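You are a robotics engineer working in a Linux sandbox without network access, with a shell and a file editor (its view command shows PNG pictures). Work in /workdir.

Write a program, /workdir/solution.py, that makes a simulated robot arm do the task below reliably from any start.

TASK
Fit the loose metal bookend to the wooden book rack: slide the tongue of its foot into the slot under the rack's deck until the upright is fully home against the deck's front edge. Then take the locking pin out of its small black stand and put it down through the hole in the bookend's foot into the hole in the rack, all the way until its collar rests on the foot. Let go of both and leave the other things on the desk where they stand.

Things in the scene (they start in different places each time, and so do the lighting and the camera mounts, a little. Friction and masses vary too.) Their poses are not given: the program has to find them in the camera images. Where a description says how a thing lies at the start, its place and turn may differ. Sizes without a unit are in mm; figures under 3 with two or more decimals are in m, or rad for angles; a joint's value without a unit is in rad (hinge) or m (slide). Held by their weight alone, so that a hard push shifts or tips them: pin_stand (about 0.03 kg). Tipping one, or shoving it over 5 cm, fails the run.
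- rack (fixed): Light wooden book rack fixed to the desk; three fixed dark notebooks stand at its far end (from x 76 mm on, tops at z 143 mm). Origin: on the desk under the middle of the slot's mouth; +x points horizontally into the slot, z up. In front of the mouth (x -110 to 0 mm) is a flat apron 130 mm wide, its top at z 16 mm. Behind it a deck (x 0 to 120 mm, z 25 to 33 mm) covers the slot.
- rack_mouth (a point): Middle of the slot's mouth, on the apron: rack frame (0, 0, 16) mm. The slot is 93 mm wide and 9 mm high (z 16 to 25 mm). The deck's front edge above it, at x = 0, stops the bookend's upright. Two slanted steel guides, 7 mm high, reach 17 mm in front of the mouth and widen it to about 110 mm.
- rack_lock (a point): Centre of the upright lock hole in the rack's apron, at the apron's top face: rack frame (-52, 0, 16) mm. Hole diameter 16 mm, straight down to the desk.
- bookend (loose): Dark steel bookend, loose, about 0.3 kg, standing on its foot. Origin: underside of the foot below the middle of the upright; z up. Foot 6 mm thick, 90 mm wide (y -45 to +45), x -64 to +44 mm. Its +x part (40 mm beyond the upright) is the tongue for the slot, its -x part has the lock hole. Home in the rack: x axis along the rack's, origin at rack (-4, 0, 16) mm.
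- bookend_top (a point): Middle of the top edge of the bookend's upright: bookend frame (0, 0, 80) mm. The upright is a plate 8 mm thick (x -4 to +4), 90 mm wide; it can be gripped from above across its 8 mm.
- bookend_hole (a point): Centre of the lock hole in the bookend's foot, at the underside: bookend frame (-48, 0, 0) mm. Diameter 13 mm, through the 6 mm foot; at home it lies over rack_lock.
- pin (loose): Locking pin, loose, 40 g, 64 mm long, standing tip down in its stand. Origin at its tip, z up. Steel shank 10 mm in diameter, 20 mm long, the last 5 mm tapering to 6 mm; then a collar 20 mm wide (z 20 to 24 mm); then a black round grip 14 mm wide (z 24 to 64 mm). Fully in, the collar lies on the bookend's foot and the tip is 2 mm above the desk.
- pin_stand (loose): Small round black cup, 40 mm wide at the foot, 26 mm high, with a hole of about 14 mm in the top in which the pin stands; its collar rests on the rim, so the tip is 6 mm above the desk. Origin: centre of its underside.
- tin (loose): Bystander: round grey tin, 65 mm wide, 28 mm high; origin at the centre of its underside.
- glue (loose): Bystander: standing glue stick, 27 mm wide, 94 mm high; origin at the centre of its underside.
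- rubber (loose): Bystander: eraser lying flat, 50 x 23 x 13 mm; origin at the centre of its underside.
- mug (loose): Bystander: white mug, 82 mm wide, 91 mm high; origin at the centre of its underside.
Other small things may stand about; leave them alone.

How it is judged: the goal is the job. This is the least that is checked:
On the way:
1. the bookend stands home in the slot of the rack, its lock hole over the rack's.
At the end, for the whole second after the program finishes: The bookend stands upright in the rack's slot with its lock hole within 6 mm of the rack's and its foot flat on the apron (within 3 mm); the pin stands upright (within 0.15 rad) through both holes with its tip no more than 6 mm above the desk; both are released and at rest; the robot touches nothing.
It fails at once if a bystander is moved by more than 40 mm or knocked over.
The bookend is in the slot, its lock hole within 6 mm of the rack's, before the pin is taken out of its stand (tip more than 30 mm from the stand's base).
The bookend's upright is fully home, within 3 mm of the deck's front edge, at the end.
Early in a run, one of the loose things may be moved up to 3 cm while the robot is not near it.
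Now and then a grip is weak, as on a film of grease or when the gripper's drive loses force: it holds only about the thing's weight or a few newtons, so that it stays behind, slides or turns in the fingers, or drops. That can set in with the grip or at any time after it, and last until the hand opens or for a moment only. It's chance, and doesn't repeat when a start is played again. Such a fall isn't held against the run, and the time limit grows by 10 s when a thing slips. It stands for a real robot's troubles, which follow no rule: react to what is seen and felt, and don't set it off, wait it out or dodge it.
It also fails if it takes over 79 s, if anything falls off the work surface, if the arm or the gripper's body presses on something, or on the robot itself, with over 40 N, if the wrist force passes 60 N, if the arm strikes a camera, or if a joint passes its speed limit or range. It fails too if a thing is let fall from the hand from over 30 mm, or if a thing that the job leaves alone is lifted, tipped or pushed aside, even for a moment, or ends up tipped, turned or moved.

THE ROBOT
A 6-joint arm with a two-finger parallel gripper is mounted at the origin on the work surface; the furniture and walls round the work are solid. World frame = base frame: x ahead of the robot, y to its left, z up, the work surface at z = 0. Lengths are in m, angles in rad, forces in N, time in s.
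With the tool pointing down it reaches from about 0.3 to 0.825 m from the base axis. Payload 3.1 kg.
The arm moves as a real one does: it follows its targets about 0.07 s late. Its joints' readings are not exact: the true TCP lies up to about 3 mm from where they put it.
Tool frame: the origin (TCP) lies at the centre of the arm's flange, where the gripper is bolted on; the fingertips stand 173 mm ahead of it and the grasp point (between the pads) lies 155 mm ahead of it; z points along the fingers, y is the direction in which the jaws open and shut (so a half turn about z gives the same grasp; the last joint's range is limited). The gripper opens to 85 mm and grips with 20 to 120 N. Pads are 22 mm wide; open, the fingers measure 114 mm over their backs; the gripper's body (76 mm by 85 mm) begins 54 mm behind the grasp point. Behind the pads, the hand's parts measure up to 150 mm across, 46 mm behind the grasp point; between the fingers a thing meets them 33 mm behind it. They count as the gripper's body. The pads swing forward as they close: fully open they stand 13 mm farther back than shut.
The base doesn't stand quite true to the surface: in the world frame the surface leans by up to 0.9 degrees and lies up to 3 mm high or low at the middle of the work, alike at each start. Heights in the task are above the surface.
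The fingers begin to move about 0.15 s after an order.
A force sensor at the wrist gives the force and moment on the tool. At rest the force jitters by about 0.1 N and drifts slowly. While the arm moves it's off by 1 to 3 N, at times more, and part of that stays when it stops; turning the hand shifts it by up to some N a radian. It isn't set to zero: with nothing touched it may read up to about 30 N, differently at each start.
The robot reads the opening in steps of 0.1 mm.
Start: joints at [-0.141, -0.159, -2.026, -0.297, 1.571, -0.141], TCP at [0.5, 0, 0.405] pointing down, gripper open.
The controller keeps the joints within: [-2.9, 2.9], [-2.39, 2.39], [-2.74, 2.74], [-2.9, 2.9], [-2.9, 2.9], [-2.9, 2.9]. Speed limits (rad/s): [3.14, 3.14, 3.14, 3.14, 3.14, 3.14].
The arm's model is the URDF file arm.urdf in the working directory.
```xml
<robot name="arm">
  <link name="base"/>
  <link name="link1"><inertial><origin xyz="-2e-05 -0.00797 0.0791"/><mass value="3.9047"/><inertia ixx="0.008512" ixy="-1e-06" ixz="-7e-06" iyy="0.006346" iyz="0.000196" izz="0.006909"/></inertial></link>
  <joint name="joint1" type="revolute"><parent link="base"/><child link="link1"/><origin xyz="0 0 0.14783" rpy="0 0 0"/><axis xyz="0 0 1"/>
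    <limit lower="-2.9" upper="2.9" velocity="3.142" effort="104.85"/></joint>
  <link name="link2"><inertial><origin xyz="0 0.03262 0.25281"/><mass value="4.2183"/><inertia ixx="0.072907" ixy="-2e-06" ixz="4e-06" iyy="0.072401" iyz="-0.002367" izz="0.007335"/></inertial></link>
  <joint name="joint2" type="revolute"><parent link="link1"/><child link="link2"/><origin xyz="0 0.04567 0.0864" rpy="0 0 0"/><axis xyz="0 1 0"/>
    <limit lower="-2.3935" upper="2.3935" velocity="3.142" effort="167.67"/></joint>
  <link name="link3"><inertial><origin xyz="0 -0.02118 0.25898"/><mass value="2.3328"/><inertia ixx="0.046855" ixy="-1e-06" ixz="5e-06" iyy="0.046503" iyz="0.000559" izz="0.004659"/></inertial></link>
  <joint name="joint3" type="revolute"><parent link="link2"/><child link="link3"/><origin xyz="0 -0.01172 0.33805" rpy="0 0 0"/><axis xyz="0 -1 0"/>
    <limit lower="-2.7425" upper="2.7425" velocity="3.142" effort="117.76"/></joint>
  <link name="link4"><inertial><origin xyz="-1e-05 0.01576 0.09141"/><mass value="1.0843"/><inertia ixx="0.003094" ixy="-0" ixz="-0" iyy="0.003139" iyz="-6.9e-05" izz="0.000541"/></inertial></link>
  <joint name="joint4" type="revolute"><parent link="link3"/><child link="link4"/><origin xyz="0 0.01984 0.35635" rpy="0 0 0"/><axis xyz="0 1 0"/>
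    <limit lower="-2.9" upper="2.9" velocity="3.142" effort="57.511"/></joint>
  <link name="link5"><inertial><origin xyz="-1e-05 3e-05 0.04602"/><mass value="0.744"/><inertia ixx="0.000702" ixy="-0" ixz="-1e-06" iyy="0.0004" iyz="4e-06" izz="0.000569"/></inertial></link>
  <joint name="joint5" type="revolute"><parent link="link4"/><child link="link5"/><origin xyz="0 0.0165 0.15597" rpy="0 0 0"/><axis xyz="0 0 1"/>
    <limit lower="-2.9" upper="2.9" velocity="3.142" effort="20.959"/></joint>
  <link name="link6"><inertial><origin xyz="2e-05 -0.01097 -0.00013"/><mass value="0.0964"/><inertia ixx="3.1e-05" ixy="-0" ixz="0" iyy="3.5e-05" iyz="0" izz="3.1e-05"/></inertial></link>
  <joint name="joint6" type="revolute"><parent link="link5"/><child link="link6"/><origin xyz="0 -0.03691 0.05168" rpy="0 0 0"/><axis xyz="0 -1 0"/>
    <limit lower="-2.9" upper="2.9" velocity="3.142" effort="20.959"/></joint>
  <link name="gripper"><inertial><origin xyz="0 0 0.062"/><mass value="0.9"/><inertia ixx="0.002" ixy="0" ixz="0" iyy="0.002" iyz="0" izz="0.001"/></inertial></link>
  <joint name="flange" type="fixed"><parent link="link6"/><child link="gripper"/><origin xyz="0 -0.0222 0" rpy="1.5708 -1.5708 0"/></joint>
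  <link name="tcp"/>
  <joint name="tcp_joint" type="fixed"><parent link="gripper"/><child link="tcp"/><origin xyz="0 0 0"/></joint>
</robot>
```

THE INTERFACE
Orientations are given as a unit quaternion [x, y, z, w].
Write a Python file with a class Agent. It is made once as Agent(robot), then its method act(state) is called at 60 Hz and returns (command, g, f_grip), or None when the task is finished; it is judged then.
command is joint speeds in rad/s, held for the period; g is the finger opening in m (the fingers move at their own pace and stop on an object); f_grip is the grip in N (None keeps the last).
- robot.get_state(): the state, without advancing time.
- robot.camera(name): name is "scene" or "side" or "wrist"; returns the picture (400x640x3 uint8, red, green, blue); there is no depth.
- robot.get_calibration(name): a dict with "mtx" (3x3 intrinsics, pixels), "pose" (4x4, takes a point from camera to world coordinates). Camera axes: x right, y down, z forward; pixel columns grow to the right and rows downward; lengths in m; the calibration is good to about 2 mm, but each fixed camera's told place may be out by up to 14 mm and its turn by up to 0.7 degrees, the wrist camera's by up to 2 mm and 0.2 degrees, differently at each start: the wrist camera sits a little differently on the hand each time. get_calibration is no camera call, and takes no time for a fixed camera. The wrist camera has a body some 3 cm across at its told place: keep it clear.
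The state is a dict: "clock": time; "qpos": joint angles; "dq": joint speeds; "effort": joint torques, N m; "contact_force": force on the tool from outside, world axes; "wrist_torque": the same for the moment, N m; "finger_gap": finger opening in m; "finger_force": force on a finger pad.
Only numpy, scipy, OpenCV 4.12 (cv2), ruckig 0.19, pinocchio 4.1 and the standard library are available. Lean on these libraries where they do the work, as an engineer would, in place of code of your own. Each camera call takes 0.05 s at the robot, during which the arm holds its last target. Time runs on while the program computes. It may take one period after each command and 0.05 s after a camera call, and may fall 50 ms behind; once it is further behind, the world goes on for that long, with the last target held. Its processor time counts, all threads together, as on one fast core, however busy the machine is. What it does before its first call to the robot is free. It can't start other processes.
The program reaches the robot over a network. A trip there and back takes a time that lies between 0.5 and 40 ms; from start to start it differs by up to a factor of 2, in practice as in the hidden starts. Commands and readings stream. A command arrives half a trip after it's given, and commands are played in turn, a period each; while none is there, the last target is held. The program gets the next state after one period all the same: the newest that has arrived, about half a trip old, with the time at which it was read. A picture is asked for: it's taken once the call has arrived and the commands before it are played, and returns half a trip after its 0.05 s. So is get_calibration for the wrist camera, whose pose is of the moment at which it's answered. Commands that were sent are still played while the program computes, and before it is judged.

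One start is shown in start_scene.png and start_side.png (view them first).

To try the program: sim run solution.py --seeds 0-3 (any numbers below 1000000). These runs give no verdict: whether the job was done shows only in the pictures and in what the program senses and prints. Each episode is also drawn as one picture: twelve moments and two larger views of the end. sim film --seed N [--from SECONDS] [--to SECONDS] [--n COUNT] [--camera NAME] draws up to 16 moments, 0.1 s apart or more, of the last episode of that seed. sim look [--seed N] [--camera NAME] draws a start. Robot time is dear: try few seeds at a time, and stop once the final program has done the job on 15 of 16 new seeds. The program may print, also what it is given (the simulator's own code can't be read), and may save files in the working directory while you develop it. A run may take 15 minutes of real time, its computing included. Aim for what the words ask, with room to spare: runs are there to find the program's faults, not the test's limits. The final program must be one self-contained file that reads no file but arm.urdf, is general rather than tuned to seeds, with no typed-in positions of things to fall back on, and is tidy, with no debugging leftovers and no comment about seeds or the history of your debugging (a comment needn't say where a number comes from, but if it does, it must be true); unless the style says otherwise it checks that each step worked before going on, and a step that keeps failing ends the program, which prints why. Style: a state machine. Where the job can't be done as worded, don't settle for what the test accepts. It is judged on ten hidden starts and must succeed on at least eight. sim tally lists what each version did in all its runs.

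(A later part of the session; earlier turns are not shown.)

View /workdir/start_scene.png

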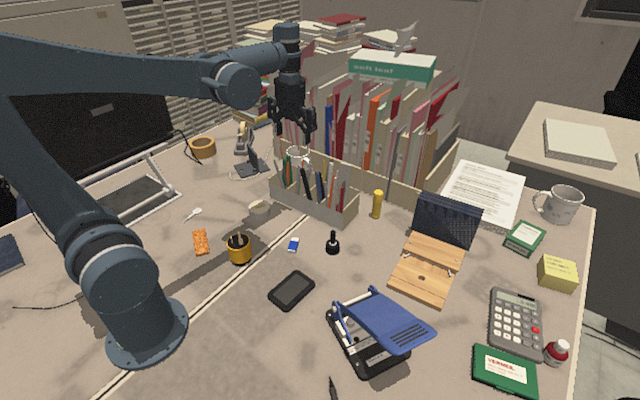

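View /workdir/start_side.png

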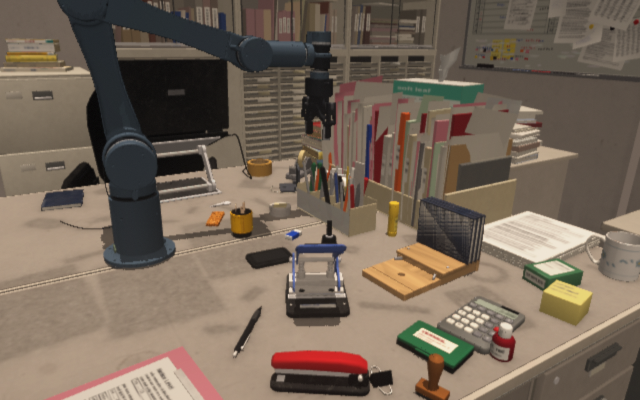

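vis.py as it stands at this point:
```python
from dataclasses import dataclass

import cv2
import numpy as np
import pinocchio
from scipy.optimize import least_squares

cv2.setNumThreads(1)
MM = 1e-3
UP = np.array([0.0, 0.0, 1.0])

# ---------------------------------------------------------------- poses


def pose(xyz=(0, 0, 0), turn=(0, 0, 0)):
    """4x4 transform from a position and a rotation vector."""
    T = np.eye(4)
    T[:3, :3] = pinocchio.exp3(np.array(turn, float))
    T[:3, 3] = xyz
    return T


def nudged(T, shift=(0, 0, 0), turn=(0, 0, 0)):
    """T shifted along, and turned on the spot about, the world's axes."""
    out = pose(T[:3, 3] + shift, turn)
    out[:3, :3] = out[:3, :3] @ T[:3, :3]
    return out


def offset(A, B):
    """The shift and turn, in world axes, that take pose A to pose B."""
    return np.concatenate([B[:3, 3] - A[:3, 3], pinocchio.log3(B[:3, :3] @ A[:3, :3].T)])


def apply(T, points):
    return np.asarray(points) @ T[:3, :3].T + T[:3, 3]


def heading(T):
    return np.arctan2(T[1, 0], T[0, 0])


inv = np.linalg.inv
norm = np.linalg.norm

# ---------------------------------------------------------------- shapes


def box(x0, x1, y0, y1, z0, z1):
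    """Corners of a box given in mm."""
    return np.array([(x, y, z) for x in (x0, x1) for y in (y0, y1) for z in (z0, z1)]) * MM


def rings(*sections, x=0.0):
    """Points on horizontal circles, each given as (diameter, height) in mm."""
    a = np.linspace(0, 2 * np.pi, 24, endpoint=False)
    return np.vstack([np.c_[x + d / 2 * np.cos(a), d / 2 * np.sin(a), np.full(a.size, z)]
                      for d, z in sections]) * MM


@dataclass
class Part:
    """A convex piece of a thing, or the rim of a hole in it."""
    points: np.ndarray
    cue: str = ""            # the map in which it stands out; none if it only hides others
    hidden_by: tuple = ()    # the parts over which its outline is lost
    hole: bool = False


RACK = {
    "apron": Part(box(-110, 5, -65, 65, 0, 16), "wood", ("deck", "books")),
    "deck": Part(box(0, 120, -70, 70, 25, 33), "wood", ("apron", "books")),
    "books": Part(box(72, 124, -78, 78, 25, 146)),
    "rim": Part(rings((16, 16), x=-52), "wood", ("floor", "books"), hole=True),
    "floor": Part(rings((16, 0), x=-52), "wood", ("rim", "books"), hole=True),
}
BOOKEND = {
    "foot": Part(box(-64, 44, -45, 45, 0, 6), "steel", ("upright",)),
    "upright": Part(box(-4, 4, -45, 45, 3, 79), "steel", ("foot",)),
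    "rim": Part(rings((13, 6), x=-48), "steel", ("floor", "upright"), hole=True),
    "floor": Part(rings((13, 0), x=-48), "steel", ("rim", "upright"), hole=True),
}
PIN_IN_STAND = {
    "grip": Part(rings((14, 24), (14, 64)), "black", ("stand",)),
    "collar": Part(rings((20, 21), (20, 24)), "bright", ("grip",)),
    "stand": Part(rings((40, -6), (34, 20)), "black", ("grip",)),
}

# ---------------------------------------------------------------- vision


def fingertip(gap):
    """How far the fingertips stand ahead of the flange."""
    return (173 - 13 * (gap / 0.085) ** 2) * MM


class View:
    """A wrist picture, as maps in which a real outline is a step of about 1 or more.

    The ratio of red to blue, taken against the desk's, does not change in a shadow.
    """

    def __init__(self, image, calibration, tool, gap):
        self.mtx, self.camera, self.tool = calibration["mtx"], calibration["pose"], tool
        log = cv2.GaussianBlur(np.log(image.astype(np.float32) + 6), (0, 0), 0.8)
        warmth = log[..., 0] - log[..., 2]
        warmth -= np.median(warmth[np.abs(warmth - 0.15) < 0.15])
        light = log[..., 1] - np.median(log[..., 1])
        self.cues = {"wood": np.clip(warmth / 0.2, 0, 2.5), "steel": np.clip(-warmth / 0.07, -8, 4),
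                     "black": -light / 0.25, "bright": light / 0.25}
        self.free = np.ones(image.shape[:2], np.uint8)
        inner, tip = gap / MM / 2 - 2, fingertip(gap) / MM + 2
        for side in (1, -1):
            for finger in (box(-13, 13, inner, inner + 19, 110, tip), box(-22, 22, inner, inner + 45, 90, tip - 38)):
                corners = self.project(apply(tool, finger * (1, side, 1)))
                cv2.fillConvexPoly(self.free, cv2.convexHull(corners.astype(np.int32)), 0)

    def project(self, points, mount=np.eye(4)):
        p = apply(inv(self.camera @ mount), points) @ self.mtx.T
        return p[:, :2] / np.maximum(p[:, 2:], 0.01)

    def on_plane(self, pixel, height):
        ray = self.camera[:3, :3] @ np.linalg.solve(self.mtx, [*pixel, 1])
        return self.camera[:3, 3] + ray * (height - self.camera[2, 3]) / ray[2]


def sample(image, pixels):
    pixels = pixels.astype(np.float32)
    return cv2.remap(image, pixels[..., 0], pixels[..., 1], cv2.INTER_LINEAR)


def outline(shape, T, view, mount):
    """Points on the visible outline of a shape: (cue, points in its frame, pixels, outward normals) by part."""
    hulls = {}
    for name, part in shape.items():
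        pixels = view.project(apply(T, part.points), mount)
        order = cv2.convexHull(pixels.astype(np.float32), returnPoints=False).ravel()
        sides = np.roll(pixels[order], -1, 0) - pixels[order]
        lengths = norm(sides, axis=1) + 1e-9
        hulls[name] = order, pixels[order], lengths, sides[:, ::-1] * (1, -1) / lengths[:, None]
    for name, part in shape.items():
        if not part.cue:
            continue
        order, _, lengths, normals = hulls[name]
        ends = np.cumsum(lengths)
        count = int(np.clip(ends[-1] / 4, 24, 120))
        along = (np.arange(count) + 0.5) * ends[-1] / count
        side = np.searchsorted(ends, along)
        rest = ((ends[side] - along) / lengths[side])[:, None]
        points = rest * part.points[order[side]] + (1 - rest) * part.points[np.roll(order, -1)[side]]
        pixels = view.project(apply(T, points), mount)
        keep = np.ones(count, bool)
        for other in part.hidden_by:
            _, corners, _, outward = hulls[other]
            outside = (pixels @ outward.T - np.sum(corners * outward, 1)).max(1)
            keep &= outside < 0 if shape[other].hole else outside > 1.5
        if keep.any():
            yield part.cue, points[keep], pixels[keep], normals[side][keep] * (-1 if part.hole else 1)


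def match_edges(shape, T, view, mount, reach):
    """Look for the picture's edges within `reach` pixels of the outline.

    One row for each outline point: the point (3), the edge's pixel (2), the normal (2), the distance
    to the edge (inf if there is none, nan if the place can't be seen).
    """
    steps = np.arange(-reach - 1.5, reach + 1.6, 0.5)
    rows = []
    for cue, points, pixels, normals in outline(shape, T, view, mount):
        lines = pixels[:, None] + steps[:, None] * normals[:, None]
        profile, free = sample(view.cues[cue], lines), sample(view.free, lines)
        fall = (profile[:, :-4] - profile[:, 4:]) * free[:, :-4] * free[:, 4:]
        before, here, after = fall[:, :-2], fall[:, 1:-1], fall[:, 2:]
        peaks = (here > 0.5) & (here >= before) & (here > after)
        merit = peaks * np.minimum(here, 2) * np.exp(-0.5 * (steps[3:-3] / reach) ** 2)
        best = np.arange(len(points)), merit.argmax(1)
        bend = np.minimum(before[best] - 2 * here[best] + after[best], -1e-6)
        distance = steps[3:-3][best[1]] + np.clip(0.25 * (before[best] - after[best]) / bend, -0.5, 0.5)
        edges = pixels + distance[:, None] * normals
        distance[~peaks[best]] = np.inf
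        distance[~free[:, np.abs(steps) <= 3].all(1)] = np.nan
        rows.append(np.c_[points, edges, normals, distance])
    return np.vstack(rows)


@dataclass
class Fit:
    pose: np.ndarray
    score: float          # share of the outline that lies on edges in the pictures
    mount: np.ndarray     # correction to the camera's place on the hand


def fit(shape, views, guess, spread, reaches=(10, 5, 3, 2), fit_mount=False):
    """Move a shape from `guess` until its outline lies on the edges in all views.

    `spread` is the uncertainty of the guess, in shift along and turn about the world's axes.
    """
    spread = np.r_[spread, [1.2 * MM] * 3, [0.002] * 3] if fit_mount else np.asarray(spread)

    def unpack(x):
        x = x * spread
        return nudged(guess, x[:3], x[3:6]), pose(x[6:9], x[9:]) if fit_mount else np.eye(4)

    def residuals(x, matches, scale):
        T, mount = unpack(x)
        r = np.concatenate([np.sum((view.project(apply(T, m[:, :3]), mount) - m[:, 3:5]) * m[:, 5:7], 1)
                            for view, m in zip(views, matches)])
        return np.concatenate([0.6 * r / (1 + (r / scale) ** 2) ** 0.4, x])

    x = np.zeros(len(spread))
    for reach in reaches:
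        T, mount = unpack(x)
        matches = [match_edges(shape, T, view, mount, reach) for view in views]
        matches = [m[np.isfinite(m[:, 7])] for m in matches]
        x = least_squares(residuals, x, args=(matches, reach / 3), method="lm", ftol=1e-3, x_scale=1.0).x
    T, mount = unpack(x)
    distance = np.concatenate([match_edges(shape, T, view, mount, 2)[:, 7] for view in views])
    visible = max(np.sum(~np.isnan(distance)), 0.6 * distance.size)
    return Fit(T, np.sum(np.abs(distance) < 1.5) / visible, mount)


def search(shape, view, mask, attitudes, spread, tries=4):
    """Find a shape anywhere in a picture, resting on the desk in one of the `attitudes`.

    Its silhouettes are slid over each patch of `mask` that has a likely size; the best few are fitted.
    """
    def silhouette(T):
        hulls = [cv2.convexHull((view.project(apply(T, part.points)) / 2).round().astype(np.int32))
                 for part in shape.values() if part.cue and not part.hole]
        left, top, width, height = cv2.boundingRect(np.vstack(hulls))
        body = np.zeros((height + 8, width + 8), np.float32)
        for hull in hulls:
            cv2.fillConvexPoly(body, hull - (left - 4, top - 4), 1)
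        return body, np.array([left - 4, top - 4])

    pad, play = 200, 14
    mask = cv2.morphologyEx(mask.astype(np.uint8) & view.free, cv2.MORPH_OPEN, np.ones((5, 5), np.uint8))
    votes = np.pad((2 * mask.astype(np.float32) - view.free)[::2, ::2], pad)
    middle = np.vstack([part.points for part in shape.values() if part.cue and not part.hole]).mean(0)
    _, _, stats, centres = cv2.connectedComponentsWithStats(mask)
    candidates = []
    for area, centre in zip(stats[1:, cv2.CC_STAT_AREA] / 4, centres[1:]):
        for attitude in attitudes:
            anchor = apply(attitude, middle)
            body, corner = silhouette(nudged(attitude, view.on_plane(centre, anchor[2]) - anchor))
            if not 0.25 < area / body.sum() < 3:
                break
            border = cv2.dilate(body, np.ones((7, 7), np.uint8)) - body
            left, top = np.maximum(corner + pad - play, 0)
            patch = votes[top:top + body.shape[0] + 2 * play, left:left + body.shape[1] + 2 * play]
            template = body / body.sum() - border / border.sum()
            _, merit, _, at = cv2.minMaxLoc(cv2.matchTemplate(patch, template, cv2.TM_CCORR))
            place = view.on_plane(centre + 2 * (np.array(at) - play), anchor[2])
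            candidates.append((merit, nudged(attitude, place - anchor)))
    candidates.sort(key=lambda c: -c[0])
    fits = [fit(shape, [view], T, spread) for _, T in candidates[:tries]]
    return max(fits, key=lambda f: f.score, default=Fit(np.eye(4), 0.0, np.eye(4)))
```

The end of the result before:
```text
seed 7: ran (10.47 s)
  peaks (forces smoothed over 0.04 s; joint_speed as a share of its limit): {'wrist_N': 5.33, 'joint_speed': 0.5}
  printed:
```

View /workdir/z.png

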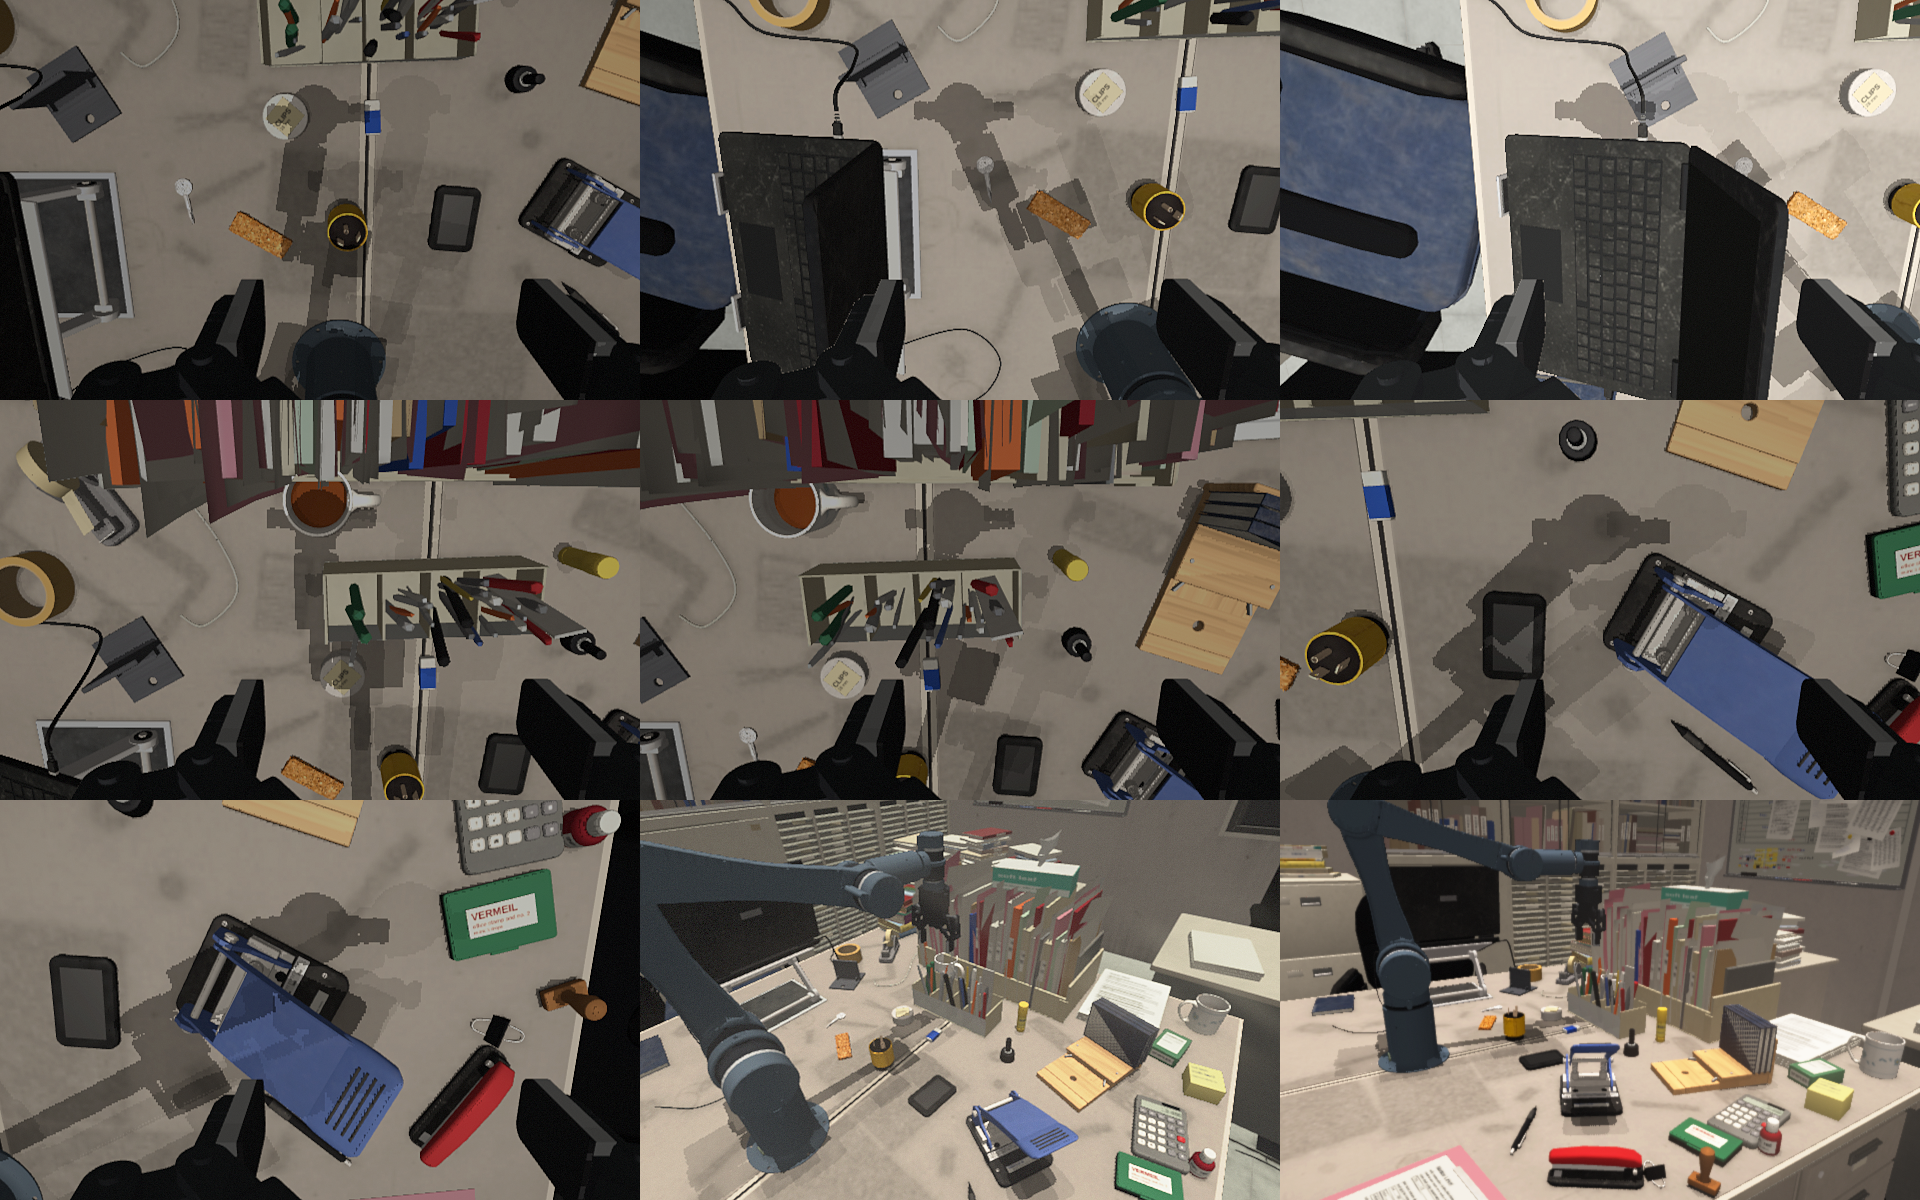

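```bash
cd /workdir; sed -e '/^print(.laptop/,$d; s/p1_/p2_/' t3.py > t5.py; cat >> t5.py <<'E'
print('screen top',tri((808,200),(1782,205)),'hinge',tri((880,144),(1700,147)),'front',tri((721,133),(1507,137)))
print('plug',tri((838,121),(1643,124),(52,760)),'cable bend',tri((857,55),(1638,62),(101,635)))
print('bookend hole',tri((899,94),(1658,104),(153,681)))
print('files',tri((356,481),(755,488)),tri((215,523),(645,500)))
print('punch',tri((1655,553),(222,914)),tri((1660,574),(222,940)),tri((1616,660),(176,1020)),tri((1772,620),(349,984)))
print('lever',tri((404,1078),(1858,742)))
for z in (.15,.2,.25,.3):
  for p in [(146,535),(215,523),(404,1078),(352,1158)]:
    o,d=ray(*p);print(z,p,o+d*(z-o[2])/d[2])
E
python t5.py
```

```text
screen top (array([0.3766, 0.3525, 0.4305]), np.float64(0.1)) hinge (array([0.3739, 0.3542, 0.2219]), np.float64(0.3)) front (array([0.3691, 0.571 , 0.1181]), np.float64(0.8))
plug (array([0.3914, 0.4073, 0.1807]), np.float64(1.3)) cable bend (array([0.4675, 0.4146, 0.0225]), np.float64(11.1))
bookend hole (array([0.4036, 0.3673, 0.001 ]), np.float64(8.8))
files (array([0.6867, 0.0785, 0.2251]), np.float64(2.7)) (array([0.6607, 0.2072, 0.1765]), np.float64(10.5))
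punch (array([ 0.3527, -0.3348,  0.0124]), np.float64(0.4)) (array([ 0.3312, -0.3379,  0.0314]), np.float64(3.1)) (array([ 0.2516, -0.2925,  0.062 ]), np.float64(1.1)) (array([ 0.278 , -0.4683,  0.016 ]), np.float64(0.2))
lever (array([ 0.2195, -0.5041,  0.1447]), np.float64(9.6))
0.15 (146, 535) [0.6353 0.2865 0.15  ]
0.15 (215, 523) [0.6474 0.2152 0.15  ]
0.15 (404, 1078) [ 0.2323 -0.5055  0.15  ]
0.15 (352, 1158) [ 0.1554 -0.4642  0.15  ]
0.2 (146, 535) [0.6419 0.266  0.2   ]
0.2 (215, 523) [0.6527 0.2028 0.2   ]
0.2 (404, 1078) [ 0.2575 -0.4947  0.2   ]
0.2 (352, 1158) [ 0.1925 -0.4598  0.2   ]
0.25 (146, 535) [0.6486 0.2456 0.25  ]
0.25 (215, 523) [0.658  0.1904 0.25  ]
0.25 (404, 1078) [ 0.2827 -0.4839  0.25  ]
0.25 (352, 1158) [ 0.2296 -0.4553  0.25  ]
0.3 (146, 535) [0.6553 0.2252 0.3   ]
0.3 (215, 523) [0.6633 0.178  0.3   ]
0.3 (404, 1078) [ 0.3079 -0.4731  0.3   ]
0.3 (352, 1158) [ 0.2667 -0.4509  0.3   ]
```

```bash
cd /workdir; python - <<'E'
s=open('vis.py').read()
s=s.replace('''from dataclasses import dataclass
''','''"""Slide the bookend into the book rack and lock it with the pin.

A state machine (Agent) drives the arm. Things are found by fitting their outlines to wrist pictures;
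moves near contact yield to the wrist force; every step is checked by sight or touch and done again
if it did not work.
"""
from collections import Counter, deque
from dataclasses import dataclass
from itertools import product
''').replace('''from scipy.optimize''','''import ruckig
from scipy.ndimage import uniform_filter1d
from scipy.optimize''').replace("MM = 1e-3\n","\nMM = 1e-3\nDT = 1 / 60\n")
s=s.replace("box(0, 120, -70","box(0, 76, -70")
s=s.replace('Part(box(-4, 4, -45, 45, 3, 79), "steel"','Part(np.vstack([box(-4, 4, -45, 45, 3, 77), box(-1, 1, -45, 45, 3, 80)]), "steel"')
s=s.replace('''("grip",)),
}
''','''("grip",)),
}
PIN = {
    "grip": Part(rings((14, 24), (14, 64)), "black"),
    "collar": Part(rings((20, 20), (20, 24)), "steel", ("grip", "shank")),
    "shank": Part(rings((6, 0), (10, 5), (10, 20)), "steel", ("grip", "collar")),
}
PIN_SEATED = {"grip": PIN["grip"], "collar": PIN_IN_STAND["collar"]}
''')
s=s.replace('''ahead of the flange."""
    return (173''','''ahead of the grasp point."""
    return (18''').replace("110, tip)","-45, tip)").replace("90, tip - 38","-65, tip - 38")
s=s.replace("calibration, tool, gap","calibration, hand, gap").replace('self.tool = calibration["mtx"], calibration["pose"], tool','self.hand = calibration["mtx"], calibration["pose"], hand').replace("apply(tool,","apply(hand,")
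s+='''

# ---------------------------------------------------------------- arm and work cell

START_JOINTS = np.array([-0.141, -0.159, -2.026, -0.297, 1.571, -0.141])
GRASP_POINT = pose((0, 0, 155 * MM))      # the "hand" frame is the tool frame moved to here

# The desk's tall fixed furniture, as boxes to keep out of.
PEN_TRAY = box(480, 590, -170, 110, 0, 165)
FURNITURE = [
    PEN_TRAY,
    box(0, 380, 345, 600, 0, 435),        # laptop
    box(650, 1000, -330, 290, 0, 370),    # files
    box(170, 350, -470, -280, 0, 85),     # hole punch
    box(140, 280, -510, -350, 0, 160),    # its lever
]
MARGIN = 22 * MM

# Hand positions from which the wrist camera covers the arm's reach.
LOOKOUTS = [(0.52, -0.30, 0.39), (0.52, 0.26, 0.39), (0.44, -0.02, 0.36), (0.38, -0.32, 0.36), (0.38, 0.20, 0.36)]


def pointing_down(yaw=0.0):
    return pose(turn=(0, 0, yaw)) @ pose(turn=(np.pi, 0, 0))


def backed_off(hand, distance):
    return hand @ pose((0, 0, -distance))


def profile(length, speed, acceleration):
    """Share of the way covered at each tick of a rest-to-rest move."""
    request, trajectory = ruckig.InputParameter(1), ruckig.Trajectory(1)
    length = max(length, 1e-6)
    request.target_position = [length]
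    request.max_velocity, request.max_acceleration, request.max_jerk = [speed], [acceleration], [12 * acceleration]
    ruckig.Ruckig(1).calculate(request, trajectory)
    return np.array([trajectory.at_time(t)[0][0] for t in np.arange(DT, trajectory.duration + DT, DT)]) / length


class Arm:
    """Kinematics of the hand frame, and how near the arm comes to obstacles."""

    def __init__(self):
        self.model = pinocchio.buildModelFromUrdf("arm.urdf")
        self.data = self.model.createData()
        self.tcp = self.model.getFrameId("tcp")
        self.camera = np.zeros(3)
        self.obstacles = {"furniture": (np.eye(4), FURNITURE)}

    def flange(self, q):
        pinocchio.framesForwardKinematics(self.model, self.data, q)
        return self.data.oMf[self.tcp].homogeneous

    def hand(self, q):
        return self.flange(q) @ GRASP_POINT

    def follow(self, hand, q, steps=3):
        """The joints near `q` that put the hand at a pose."""
        goal = hand @ inv(GRASP_POINT)
        for _ in range(steps):
            J = pinocchio.computeFrameJacobian(self.model, self.data, q, self.tcp, pinocchio.LOCAL_WORLD_ALIGNED)
            step = np.linalg.solve(J.T @ J + 1e-6 * np.eye(6), J.T @ offset(self.flange(q), goal))
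            q = q + step / max(1, 2 * np.abs(step).max())
        return q

    def solve(self, hand):
        """The elbow-up joints for a pose of the hand, or None if it is out of range."""
        q = START_JOINTS.copy()
        q[0] += np.arctan2(hand[1, 3], hand[0, 3])
        q[5] = q[0] - heading(hand)
        q = self.follow(hand, q, 8)
        q[5] = (q[5] + np.pi) % (2 * np.pi) - np.pi
        within = np.all(np.abs(q) < self.model.upperPositionLimit - 0.04)
        return q if within and norm(offset(self.hand(q), hand)) < 1e-4 else None

    def line(self, q, hands):
        """Joint path along straight lines through poses of the hand, or None."""
        path = [q]
        for hand in hands:
            first, last = path[-1], self.solve(hand)
            if last is None:
                return None
            start = self.hand(first)[:3, 3]
            count = int(max(norm(hand[:3, 3] - start) / 0.03, np.abs(last - first).max() / 0.3)) + 2
            for u in np.linspace(0, 1, count)[1:]:
                between = first + u * (last - first)
                T = self.hand(between)
                T[:3, 3] = start + u * (hand[:3, 3] - start)
                path.append(self.follow(T, between))
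        return np.array(path) if np.all(np.abs(path) < self.model.upperPositionLimit) else None

    def clearance(self, q):
        """Least distance from spheres round the forearm, hand and camera to the obstacles."""
        if q is None:
            return -np.inf
        hand = self.hand(q)
        forearm = np.array([(0, 5, 0, 50)] + [(0, 16, z, 33) for z in range(40, 220, 28)]) * MM
        gripper = np.array([(0, 0, -175, 38), (0, 0, -135, 44), (0, 0, -90, 44), (0, 45, -55, 24), (0, -45, -55, 24),
                            (*self.camera / MM, 22)]) * MM
        centres = np.vstack([apply(self.data.oMi[4].homogeneous, forearm[:, :3]), apply(hand, gripper[:, :3])])
        radii = np.r_[forearm[:, 3], gripper[:, 3]]
        least = np.inf
        for frame, boxes in self.obstacles.values():
            p, boxes = apply(inv(frame), centres)[:, None], np.array(boxes)
            least = min(least, (norm(p - np.clip(p, boxes[:, 0], boxes[:, -1]), axis=2).min(1) - radii).min())
        return least

    def room(self, hands):
        """Least clearance over poses of the hand; a wrist near its limit counts as tight too."""
        joints = [self.solve(hand) for hand in hands]
        if any(q is None for q in joints):
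            return -np.inf
        return min(min(self.clearance(q), (self.model.upperPositionLimit[5] - abs(q[5])) / 6) for q in joints)


def first_clear(options, room):
    """The first option that leaves the margin, or else the one that leaves the most room."""
    best, most = None, 0.0
    for option in options:
        left = room(option)
        if left >= MARGIN:
            return option
        if left > most + 2 * MM:
            best, most = option, left
    if best is None:
        raise StepFailed("the arm has no room")
    return best


# ---------------------------------------------------------------- the job

HOME = pose((-4 * MM, 0, 16 * MM))           # bookend in the rack's frame
ENTRY = pose((-60 * MM, 0, 16 * MM))         # the same, with its tongue just between the guides
PIN_HOME = pose((-48 * MM, 0, -14 * MM))     # pin in the bookend's frame
UPRIGHT_THICKNESS, PIN_THICKNESS = 8 * MM, 14 * MM
CARRY_HEIGHT = 110 * MM                      # over the small things on the desk
GOOD_FIT = 0.7
MAX_ATTEMPTS = 5

# Uncertainties of a first guess, as taken by fit().
ON_DESK = (0.05, 0.05, 0.005, 0.01, 0.01, 0.5)
ANYHOW = (0.05, 0.05, 0.02, 0.2, 0.2, 0.5)
IN_HAND = (0.004, 0.004, 0.006, 0.06, 0.06, 0.02)


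class StepFailed(Exception):
    pass


def log(*a): pass


class Agent:
    """Each state is a generator that yields a joint target a tick and returns the next state."""

    def __init__(self, robot):
        self.robot = robot
        self.arm = Arm()
        self.state = None
        self.target = START_JOINTS.copy()
        self.opening, self.grip = 85 * MM, 60.0
        self.forces = deque(maxlen=8)
        self.force_zero = np.zeros(3)
        self.reference = self.arm.hand(self.target)   # where the hand should be
        self.trim = np.zeros(6)                       # added to the reference to get it there
        self.mount = np.eye(4)
        self.rack = np.eye(4)                         # its xy plane is the desk's
        self.bookend = self.pin = None
        self.held = None                              # pose of the held thing in the hand
        self.last_held_at = None
        self.machine = self.run()

    def act(self, state):
        self.state = state
        self.forces.append(state["contact_force"])
        if self.held is not None and self.gripping():
            self.last_held_at = self.hand()[:3, 3]
        target = next(self.machine, None)
        if target is None:
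            return None
        speeds = np.clip((target - self.target) / DT, -2.6, 2.6)
        self.target = self.target + speeds * DT
        return speeds, self.opening, self.grip

    def run(self):
        on_failure = {
            self.find_rack: self.find_rack,
            self.find_bookend: self.find_bookend,
            self.pick_bookend: self.find_bookend,
            self.carry_bookend: self.find_bookend,
            self.slide_bookend: self.find_bookend,
            self.check_bookend: self.find_bookend,
            self.find_pin: self.find_pin,
            self.pick_pin: self.find_pin,
            self.carry_pin: self.find_pin,
            self.insert_pin: self.find_pin,
            self.check_pin: self.find_pin,
        }
        self.arm.camera = (inv(self.hand()) @ self.robot.get_calibration("wrist")["pose"])[:3, 3]
        attempts, step, trouble = Counter(), self.find_rack, "it did not work"
        while step:
            attempts[step] += 1
            if attempts[step] > MAX_ATTEMPTS:
                print(f"Giving up: {step.__name__} was tried {MAX_ATTEMPTS} times; last, {trouble}.")
                return
            log("STEP", step.__name__)
            try:
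                step = yield from step()
            except StepFailed as failure:
                trouble = failure
                print(f"{self.state['clock']:.1f} s, {step.__name__}: {failure}")
                yield from self.let_go()
                step = on_failure[step]
        print("Done: the bookend is home and the pin is in.")

    # ------------------------------------------------------------ states

    def find_rack(self):
        """Measure the rack from three sides, which also shows how the camera sits on the hand."""
        turns = [pose(turn=(0, 0, a)) for a in np.arange(24) * np.pi / 12]
        rough = yield from self.scan(lambda v: search(RACK, v, v.cues["wood"] > 1.3, turns, ON_DESK), "rack")
        views = []
        for yaw in (0.0, -1.4, -2.8):
            hands = [rough.pose @ pose((-0.04, 0, 0.20)) @ pointing_down(yaw + less) for less in (0, 0.3, 0.6, 1.2)]
            yield from self.travel(first_clear(hands, lambda hand: self.arm.room([hand])))
            views.append((yield from self.look()))
        found = fit(RACK, views, rough.pose, ON_DESK, fit_mount=True)
        if found.score < GOOD_FIT:
            raise StepFailed("the close views of the rack disagree")
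        self.rack, self.mount = found.pose, found.mount
        self.arm.obstacles["rack"] = self.rack, [box(76, 120, -75, 75, 0, 143)]
        return self.find_bookend

    def find_bookend(self):
        turns = [pose(turn=(0, 0, a)) for a in np.arange(24) * np.pi / 12]
        found = yield from self.scan(lambda v: search(BOOKEND, v, v.cues["steel"] > 1, turns, ANYHOW), "bookend")
        self.bookend = found.pose
        return self.pick_bookend

    def pick_bookend(self):
        """Grip the upright from above, leaning the hand where furniture is in the way."""
        def room(grasp):
            at_start, at_rack = self.bookend @ grasp, self.rack @ ENTRY @ grasp
            return self.arm.room([at_start, backed_off(at_start, 0.13), nudged(at_start, UP * CARRY_HEIGHT), at_rack])

        grasps = (pose((0, 0, 62 * MM), (lean, 0, 0)) @ pose(turn=(0, askew, 0)) @ pointing_down(side * np.pi / 2)
                  for askew, side, lean in product((0, 0.1, -0.1, 0.2, -0.2), (-1, 1), (0, 0.2, -0.2, 0.4, -0.4)))
        grasp = first_clear(grasps, room)
        self.opening = 50 * MM
        yield from self.travel(backed_off(self.bookend @ grasp, 0.13))
        for distance in (0.06, 0.0):
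            view = yield from self.look()
            found = fit(BOOKEND, [view], self.bookend, ANYHOW)
            if found.score < GOOD_FIT:
                raise StepFailed("the bookend is not where it was seen")
            self.bookend = found.pose
            yield from self.approach(backed_off(self.bookend @ grasp, distance))
        yield from self.close_on(self.bookend, UPRIGHT_THICKNESS, 90.0)
        return self.carry_bookend

    def carry_bookend(self):
        """Take it round the near side of the pen tray to above the apron."""
        goal = self.rack @ ENTRY @ inv(self.held)
        lifted = nudged(self.reference, UP * (CARRY_HEIGHT - self.bookend[2, 3]))
        over = nudged(goal, UP * (CARRY_HEIGHT - ENTRY[2, 3]))
        yield from self.glide(nudged(self.reference, UP * 0.02), 0.06)
        yield from self.move([lifted], 0.2)
        yield from self.measure_held(BOOKEND, "bookend")
        turn = offset(lifted, over)[3:]
        corners = [(PEN_TRAY[-1, 1] + 0.07, 0.3), (PEN_TRAY[0, 1] - 0.04, 0.8)]
        lane = [nudged(lifted, (PEN_TRAY[0, 0] - 0.12 - lifted[0, 3], y - lifted[1, 3], 0), share * turn)
                for y, share in corners if over[1, 3] < y < lifted[1, 3]]
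        yield from self.move(lane + [over], 0.4)
        yield from self.move([nudged(self.rack @ ENTRY @ inv(self.held), UP * 0.04)], 0.2)
        yield from self.measure_held(BOOKEND, "bookend")
        return self.slide_bookend

    def slide_bookend(self):
        """Feel for the apron, then push along it until the upright meets the deck."""
        entry = self.rack @ ENTRY @ inv(self.held)
        yield from self.approach(nudged(entry, UP * 6 * MM))
        yield from self.tare()
        if not (yield from self.glide(nudged(entry, -UP * 8 * MM), 0.012, stop_at=4.5)):
            raise StepFailed("the bookend did not meet the apron")
        yield from self.glide(nudged(self.reference, UP * 0.7 * MM), 0.01)
        ahead = self.rack[:3, 0]
        way = ahead @ ((self.rack @ HOME)[:3, 3] - (self.hand() @ self.held)[:3, 3])
        near, beyond = (nudged(self.reference, ahead * (way + more)) for more in (-5 * MM, 8 * MM))
        if not (yield from self.glide(near, 0.035, stop_at=15, give=True)):
            yield from self.glide(beyond, 0.012, stop_at=12, give=True)
        self.bookend = self.hand() @ self.held
        log("pushed to", (inv(self.rack) @ self.bookend)[:3, 3] / MM)
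        yield from self.release()
        return self.check_bookend

    def check_bookend(self):
        view = yield from self.look()
        rack, found = fit(RACK, [view], self.rack, IN_HAND, (3, 2)), fit(BOOKEND, [view], self.bookend, ON_DESK)
        error = offset(HOME, inv(self.rack) @ found.pose)
        log("home error", error / MM, offset(HOME, inv(rack.pose) @ found.pose) / MM)
        if found.score < 0.5 or abs(error[0]) > 2 * MM or norm(error[1:3]) > 4 * MM:
            raise StepFailed("the bookend is not home")
        self.bookend = found.pose
        self.arm.obstacles["bookend"] = self.bookend, [box(-4, 4, -45, 45, 0, 80)]
        return self.find_pin

    def find_pin(self):
        standing = [pose((0, 0, 6 * MM))]
        found = yield from self.scan(lambda v: search(PIN_IN_STAND, v, v.cues["black"] > 2.7, standing, ON_DESK), "pin")
        self.pin = found.pose
        return self.pick_pin

    def pick_pin(self):
        def upright(T):
            return self.rack @ pose((*(inv(self.rack) @ T)[:2, 3], 6 * MM))

        def room(grasp):
            return self.arm.room([self.pin @ grasp, backed_off(self.pin @ grasp, 0.06), self.bookend @ PIN_HOME @ backed_off(grasp, 0.03)])

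        self.pin = upright(self.pin)
        grasp = first_clear((pose((0, 0, 48 * MM)) @ pointing_down(yaw) for yaw in (-3.1, -2.9, -2.7, -2.5, 0, -2.2, -1.6)), room)
        self.opening = 45 * MM
        yield from self.travel(self.pin @ grasp @ pose((-0.05, 0, -0.16)))
        views = []
        for distance in (0.055, 0.0):
            views.append((yield from self.look()))
            found = fit(PIN_IN_STAND, views, self.pin, (0.05, 0.05, 0.001, 0.005, 0.005, 0.01))
            if found.score < GOOD_FIT:
                raise StepFailed("the pin is not where it was seen")
            self.pin = upright(found.pose)
            yield from self.approach(backed_off(self.pin @ grasp, distance))
        yield from self.close_on(self.pin, PIN_THICKNESS, 50.0)
        return self.carry_pin

    def carry_pin(self):
        yield from self.glide(nudged(self.reference, self.rack[:3, 2] * 0.03), 0.06)
        over = nudged(self.bookend @ PIN_HOME @ inv(self.held), UP * 0.045)
        yield from self.move([nudged(self.reference, UP * 0.035), nudged(over, UP * 0.025), over], 0.3)
        return self.insert_pin

    def insert_pin(self):
        held = self.held
        yield from self.measure_held(PIN, "pin")
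        self.held = held
        seated = self.bookend @ PIN_HOME @ inv(self.held)
        up = self.rack[:3, 2]
        yield from self.approach(nudged(seated, up * 26 * MM))
        yield from self.tare()
        yield from self.glide(nudged(seated, -up * 6 * MM), 0.018, stop_at=7, give=True)
        self.pin = self.hand() @ self.held
        log("pin at", (inv(self.bookend @ PIN_HOME) @ self.pin)[:3, 3] / MM)
        yield from self.release()
        return self.check_pin

    def check_pin(self):
        view = yield from self.look()
        found = fit(PIN_SEATED, [view], self.bookend @ PIN_HOME, IN_HAND)
        log("seat error", offset(PIN_HOME, inv(self.bookend) @ found.pose) / MM)
        return None

    # ------------------------------------------------------------ sensing

    def hand(self):
        return self.arm.hand(self.state["qpos"])

    def gripping(self):
        return self.state["finger_gap"] > 4 * MM

    def tare(self):
        yield from self.wait(0.14)
        self.force_zero = np.mean(self.forces, 0)

    def look(self):
        """A wrist picture, taken once the arm is still."""
        yield from self.wait(0.15)
        yield from self.wait(0.5, until=lambda: np.abs(self.state["dq"]).max() < 0.015)
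        image, calibration = self.robot.camera("wrist"), self.robot.get_calibration("wrist")
        self.state = self.robot.get_state()
        calibration = {**calibration, "pose": calibration["pose"] @ self.mount}
        return View(image, calibration, self.hand(), self.state["finger_gap"])

    def scan(self, detect, name):
        """Visit the lookouts until `detect` finds its thing."""
        self.opening = 85 * MM
        for place in (LOOKOUTS[1:] if name == "bookend" else LOOKOUTS):
            yield from self.travel(pose(place) @ pointing_down())
            found = detect((yield from self.look()))
            if found.score >= GOOD_FIT:
                return found
        raise StepFailed(f"the {name} is nowhere to be seen")

    def measure_held(self, shape, name):
        view = yield from self.look()
        if not self.gripping():
            raise StepFailed(f"the {name} slipped out of the fingers")
        found = fit(shape, [view], view.hand @ self.held, IN_HAND)
        log("held", offset(self.held, inv(view.hand) @ found.pose) / MM)
        if found.score > 0.5:
            self.held = inv(view.hand) @ found.pose

    # ------------------------------------------------------------ moving

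    def wait(self, seconds, until=lambda: False):
        for _ in range(round(seconds / DT)):
            if until():
                return
            yield self.target

    def play(self, path, speed):
        """Run along a joint path, rounding its corners."""
        places = np.array([self.arm.hand(q)[:3, 3] for q in path])
        joint_speeds = np.array([1.2, 1.2, 1.4, 1.6, 1.6, 2.2])
        times = np.maximum(norm(np.diff(places, axis=0), axis=1) / speed,
                           np.abs(np.diff(path, axis=0) / joint_speeds).max(1))
        times = np.r_[0, np.cumsum(times)]
        shares = uniform_filter1d(np.pad(profile(times[-1], 1, 4), 5, "edge"), 1)
        targets = np.array([np.interp(shares * times[-1], times, joint) for joint in path.T]).T
        yield from uniform_filter1d(targets, 11, axis=0, mode="nearest")
        self.reference, self.trim = self.arm.hand(path[-1]), np.zeros(6)

    def move(self, hands, speed):
        path = self.arm.line(self.target, hands)
        if path is None:
            raise StepFailed("the way is out of the arm's range")
        log("move clearance", min(map(self.arm.clearance, path)) / MM)
        yield from self.play(path, speed)

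    def travel(self, goal):
        """Take the empty hand to a pose: straight if there is room, or else by a detour."""
        here = self.arm.hand(self.target)
        routes = [[goal]]
        for height in (0.25, 0.40):
            rise, fall = (nudged(T, UP * max(0, height - T[2, 3])) for T in (here, goal))
            routes += [[fall, goal], [rise, fall, goal], [backed_off(here, height - 0.15), backed_off(goal, height - 0.15), goal]]
        paths = (self.arm.line(self.target, route) for route in routes)
        path = first_clear((p for p in paths if p is not None), lambda p: min(map(self.arm.clearance, p[1:])))
        yield from self.play(path, 0.5)

    def glide(self, goal, speed, stop_at=20.0, give=False):
        """A slow, exact, straight move. Returns True if a force of `stop_at` against it ends it early.

        With `give`, the hand yields to forces across its way.
        """
        start, way = self.reference, offset(self.reference, goal)
        direction = way[:3] / max(norm(way[:3]), 1e-9)
        recent = deque([start] * 7, maxlen=7)      # the readings follow the targets by about this many ticks
        shares = profile(max(norm(way[:3]), 0.1 * norm(way[3:])), speed, 0.5)
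        for share in np.r_[shares, np.ones(7)]:
            hand = self.hand()
            force = np.mean(list(self.forces)[-3:], 0) - self.force_zero
            if -force @ direction > stop_at or norm(force) > 35:
                self.reference = nudged(self.reference, direction * (direction @ offset(self.reference, hand)[:3]))
                log("contact", force)
                return True
            self.trim += 2.5 * DT * offset(hand, recent[0])
            if give:
                across = force - direction * (force @ direction)
                self.trim[:3] += 1.5 * MM * DT * (across - np.clip(across, -3.5, 3.5))
            self.reference = nudged(start, share * way[:3], share * way[3:])
            recent.append(self.reference)
            yield self.arm.follow(nudged(self.reference, self.trim[:3], self.trim[3:]), self.target, 2)
        return False

    def approach(self, goal):
        self.force_zero = np.mean(self.forces, 0)
        if (yield from self.glide(goal, 0.1, stop_at=12)):
            raise StepFailed("the hand met something on its way")
        for _ in range(5):
            if norm(offset(self.hand(), goal)[:3]) < 0.4 * MM:
                break
            yield from self.glide(goal, 0.1)
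        log("approached", offset(self.hand(), goal) / MM)

    def close_on(self, thing, thickness, grip):
        self.opening, self.grip = 0.0, grip
        yield from self.wait(1.5, until=lambda: self.state["finger_gap"] < thickness + 2 * MM)
        yield from self.wait(0.25)
        log("closed", self.state["finger_gap"], self.state["finger_force"], self.forces[-1] - self.force_zero)
        if abs(self.state["finger_gap"] - thickness) > 3 * MM:
            raise StepFailed("the fingers did not close on it")
        self.held = inv(self.hand()) @ thing

    def release(self):
        """Open the fingers and draw the hand back."""
        yield from self.glide(self.reference, 0.1)
        self.held, self.opening = None, 40 * MM
        yield from self.wait(1.0, until=lambda: self.state["finger_gap"] > 32 * MM)
        yield from self.move([backed_off(self.reference, 0.11)], 0.25)

    def let_go(self):
        if self.hand()[2, 3] < 0.15:
            yield from self.release()
'''
open('solution.py','w').write(s)
E
cat > tail.py <<'E'


# ======== development logging
import pickle as _pk
np.set_printoptions(precision=1, suppress=True, linewidth=200)
_R = dict(views=[], fits=[], ticks=[], log=[])
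_A = [None]
def log(*a):
    s = f"[{_A[0].state['clock']:.2f}] " + " ".join(f"{x:.4g}" if isinstance(x, float) else str(x) for x in a)
    _R['log'].append(s); print(s)
    if a[0] == 'STEP' and len(_R['ticks']): _dump()
def _dump():
    with open('d/r_%s.pkl' % _R['id'], 'ab') as f: _pk.dump(_R, f)
    for k in ('views', 'fits', 'ticks', 'log'): _R[k] = []
_View, _fit, _Agent, _search = View, fit, Agent, search
_n = [0, 0]
class View(_View):
    def __init__(s, *a):
        super().__init__(*a); s.n = _n[0]; _n[0] += 1; _R['views'].append(a)
def _rec(tag, shape, views, f):
    name = [k for k, v in globals().items() if v is shape] or ['?']
    T = f.pose
    _R['fits'].append((name[0], {k: vars(p) for k, p in shape.items()}, [v.n for v in views], T, f.score, f.mount))
    log(tag, name[0], [v.n for v in views], f"{f.score:.2f}", T[:3, 3] * 1e3, 'n', np.degrees(T[:2, 2]), f"yaw {np.degrees(heading(T)):.1f}", offset(np.eye(4), f.mount) * 1e3 if f.mount[0, 3] else '')
def fit(shape, views, *a, **k):
    f = _fit(shape, views, *a, **k)
    if not _n[1]: _rec('fit', shape, views, f)
    return f
def search(shape, view, *a, **k):
    _n[1] = 1; f = _search(shape, view, *a, **k); _n[1] = 0
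    _rec('search', shape, [view], f); return f
class Agent(_Agent):
    def act(s, st):
        _A[0] = s
        if 'id' not in _R:
            _R['id'] = int(abs(s.robot.get_calibration('scene')['pose'][0, 3]) * 1e7); print('ID', _R['id']); open('d/r_%s.pkl' % _R['id'], 'wb').close()
        r = super().act(st)
        _R['ticks'].append((st, s.target, s.reference, s.trim.copy(), s.force_zero))
        if r is None or len(_R['ticks']) > 120: _dump()
        return r
E
cat > go.sh <<'E'
#!/bin/bash
# go.sh seeds [extra file]
cat solution.py tail.py $2 > dev.py; sim run dev.py --seeds $1 > last.txt 2>&1; cat last.txt >> all.txt
awk '/^seed [0-9]+:/{s=$2+0} /^ *ID /{print "mv d/r_"$2".pkl d/s"s".pkl"}' last.txt | sh
E
chmod +x go.sh; ./go.sh 0; cat last.txt
```

```text
seed 0: ran (42.27 s, 0.33 s of it while the program computed)
  peaks (forces smoothed over 0.04 s; joint_speed as a share of its limit): {'wrist_N': 19.9, 'joint_speed': 0.7}
  printed:
    ID 778636
    [0.00] STEP find_rack
    [1.41] search RACK [0] 1.00 [ 539.  -384.    -0.4] n [0.2 0.1] yaw -24.8 
    [5.41] fit RACK [1, 2, 3] 1.00 [ 542.1 -385.5   -0.2] n [0.7 0.1] yaw -25.0 [ 1.1 -1.9 -0.6  1.8  0.8 -0.1]
    [5.41] STEP find_bookend
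    [7.58] search BOOKEND [4] 1.00 [523.3 301.8  -6.9] n [0.8 0.8] yaw 10.2 
    [7.58] STEP pick_bookend
    [9.29] fit BOOKEND [5] 0.99 [523.  302.8  -6.4] n [0.7 0.8] yaw 10.3 
    [10.99] approached [ 0.1 -0.1 -0.3 -0.1 -0.1 -0.9]
    [11.22] fit BOOKEND [6] 0.99 [523.3 302.7  -5.8] n [0.6 0.9] yaw 10.3 
    [12.97] approached [-0.2  0.4 -0.1 -0.  -0.2  1.5]
    [13.67] closed 0.006912 90.43 [ 0.1 -0.   1.4]
    [13.67] STEP carry_bookend
    [14.33] move clearance 59.42
    [15.54] fit BOOKEND [7] 0.81 [522.1 304.1 109.1] n [1.4 0.7] yaw 10.5 
    [15.54] held [ -0.3  -0.1   0.2 -12.   -4.3  -0.4]
    [15.54] move clearance 60.27
    [18.09] move clearance 73.73
    [19.09] fit BOOKEND [8] 0.77 [ 488.1 -360.4   56.8] n [0.9 0.3] yaw -25.0 
    [19.09] held [ 0.   0.1  0.1 -2.   4.9 -0.2]
    [19.09] STEP slide_bookend
    [20.29] approached [ 0.2 -0.2 -0.1 -0.5 -0.6 -0.7]
    [21.04] contact [-0.6  0.8  4.7]
    [23.84] contact [-10.6   6.8   8.1]
    [23.84] pushed to [-3.1 -0.  17.1]
    [24.34] move clearance 11.63
    [25.29] STEP check_bookend
    [25.52] fit RACK [9] 0.86 [ 542.7 -386.2    2. ] n [0.3 0.8] yaw -25.0 
    [25.52] fit BOOKEND [9] 0.69 [ 538.1 -384.1   15.5] n [0.8 0.1] yaw -25.0 
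    [25.52] home error [-0.4 -0.5 -0.4 -1.2  1.8  0.5] [-1.  -0.3 -2.5  7.8 13.7  0.4]
    [25.52] STEP find_pin
    [27.12] search PIN_IN_STAND [10] 0.89 [ 436.6 -213.5    5.6] n [ 0.1 -0. ] yaw -13.1 
    [27.12] STEP pick_pin
    [29.48] fit PIN_IN_STAND [11] 1.00 [ 438.  -214.     6.9] n [0.6 0.1] yaw -25.0 
    [31.65] approached [-0.1 -0.  -0.2 -0.2 -0.1 -0. ]
    [31.87] fit PIN_IN_STAND [11, 12] 0.89 [ 438.3 -213.8    7.2] n [0.6 0.1] yaw -25.0 
    [33.58] approached [ 0.2  0.3 -0.1  0.5 -0.5  0.4]
    [34.20] closed 0.01267 48.99 [0.1 0.  1. ]
    [34.20] STEP carry_pin
    [35.03] move clearance 15.59
    [36.27] STEP insert_pin
    [36.54] fit PIN [13] 0.07 [ 495.9 -364.3   48.9] n [1. 0.] yaw -25.0 
    [36.54] held [-0.9 -0.3 -0.8 -1.8  5.3 -0. ]
    [37.59] approached [ 0.3  0.1 -0.  -0.3 -0.7  0.1]
    [39.34] contact [-1.3  1.6  8.9]
    [39.34] pin at [1.8 0.3 1.8]
    [39.79] move clearance 3.985
    [40.74] STEP check_pin
    [40.97] fit PIN_SEATED [14] 1.00 [ 497.4 -364.     2.2] n [-0.6  0.1] yaw -25.0 
    [40.97] seat error [  2.8   1.1   0.1  10.1 -22.2  -0. ]
    Done: the bookend is home and the pin is in.
seed 0 drawn, picture: /workdir/pics/film_7_0.png
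1 run
```

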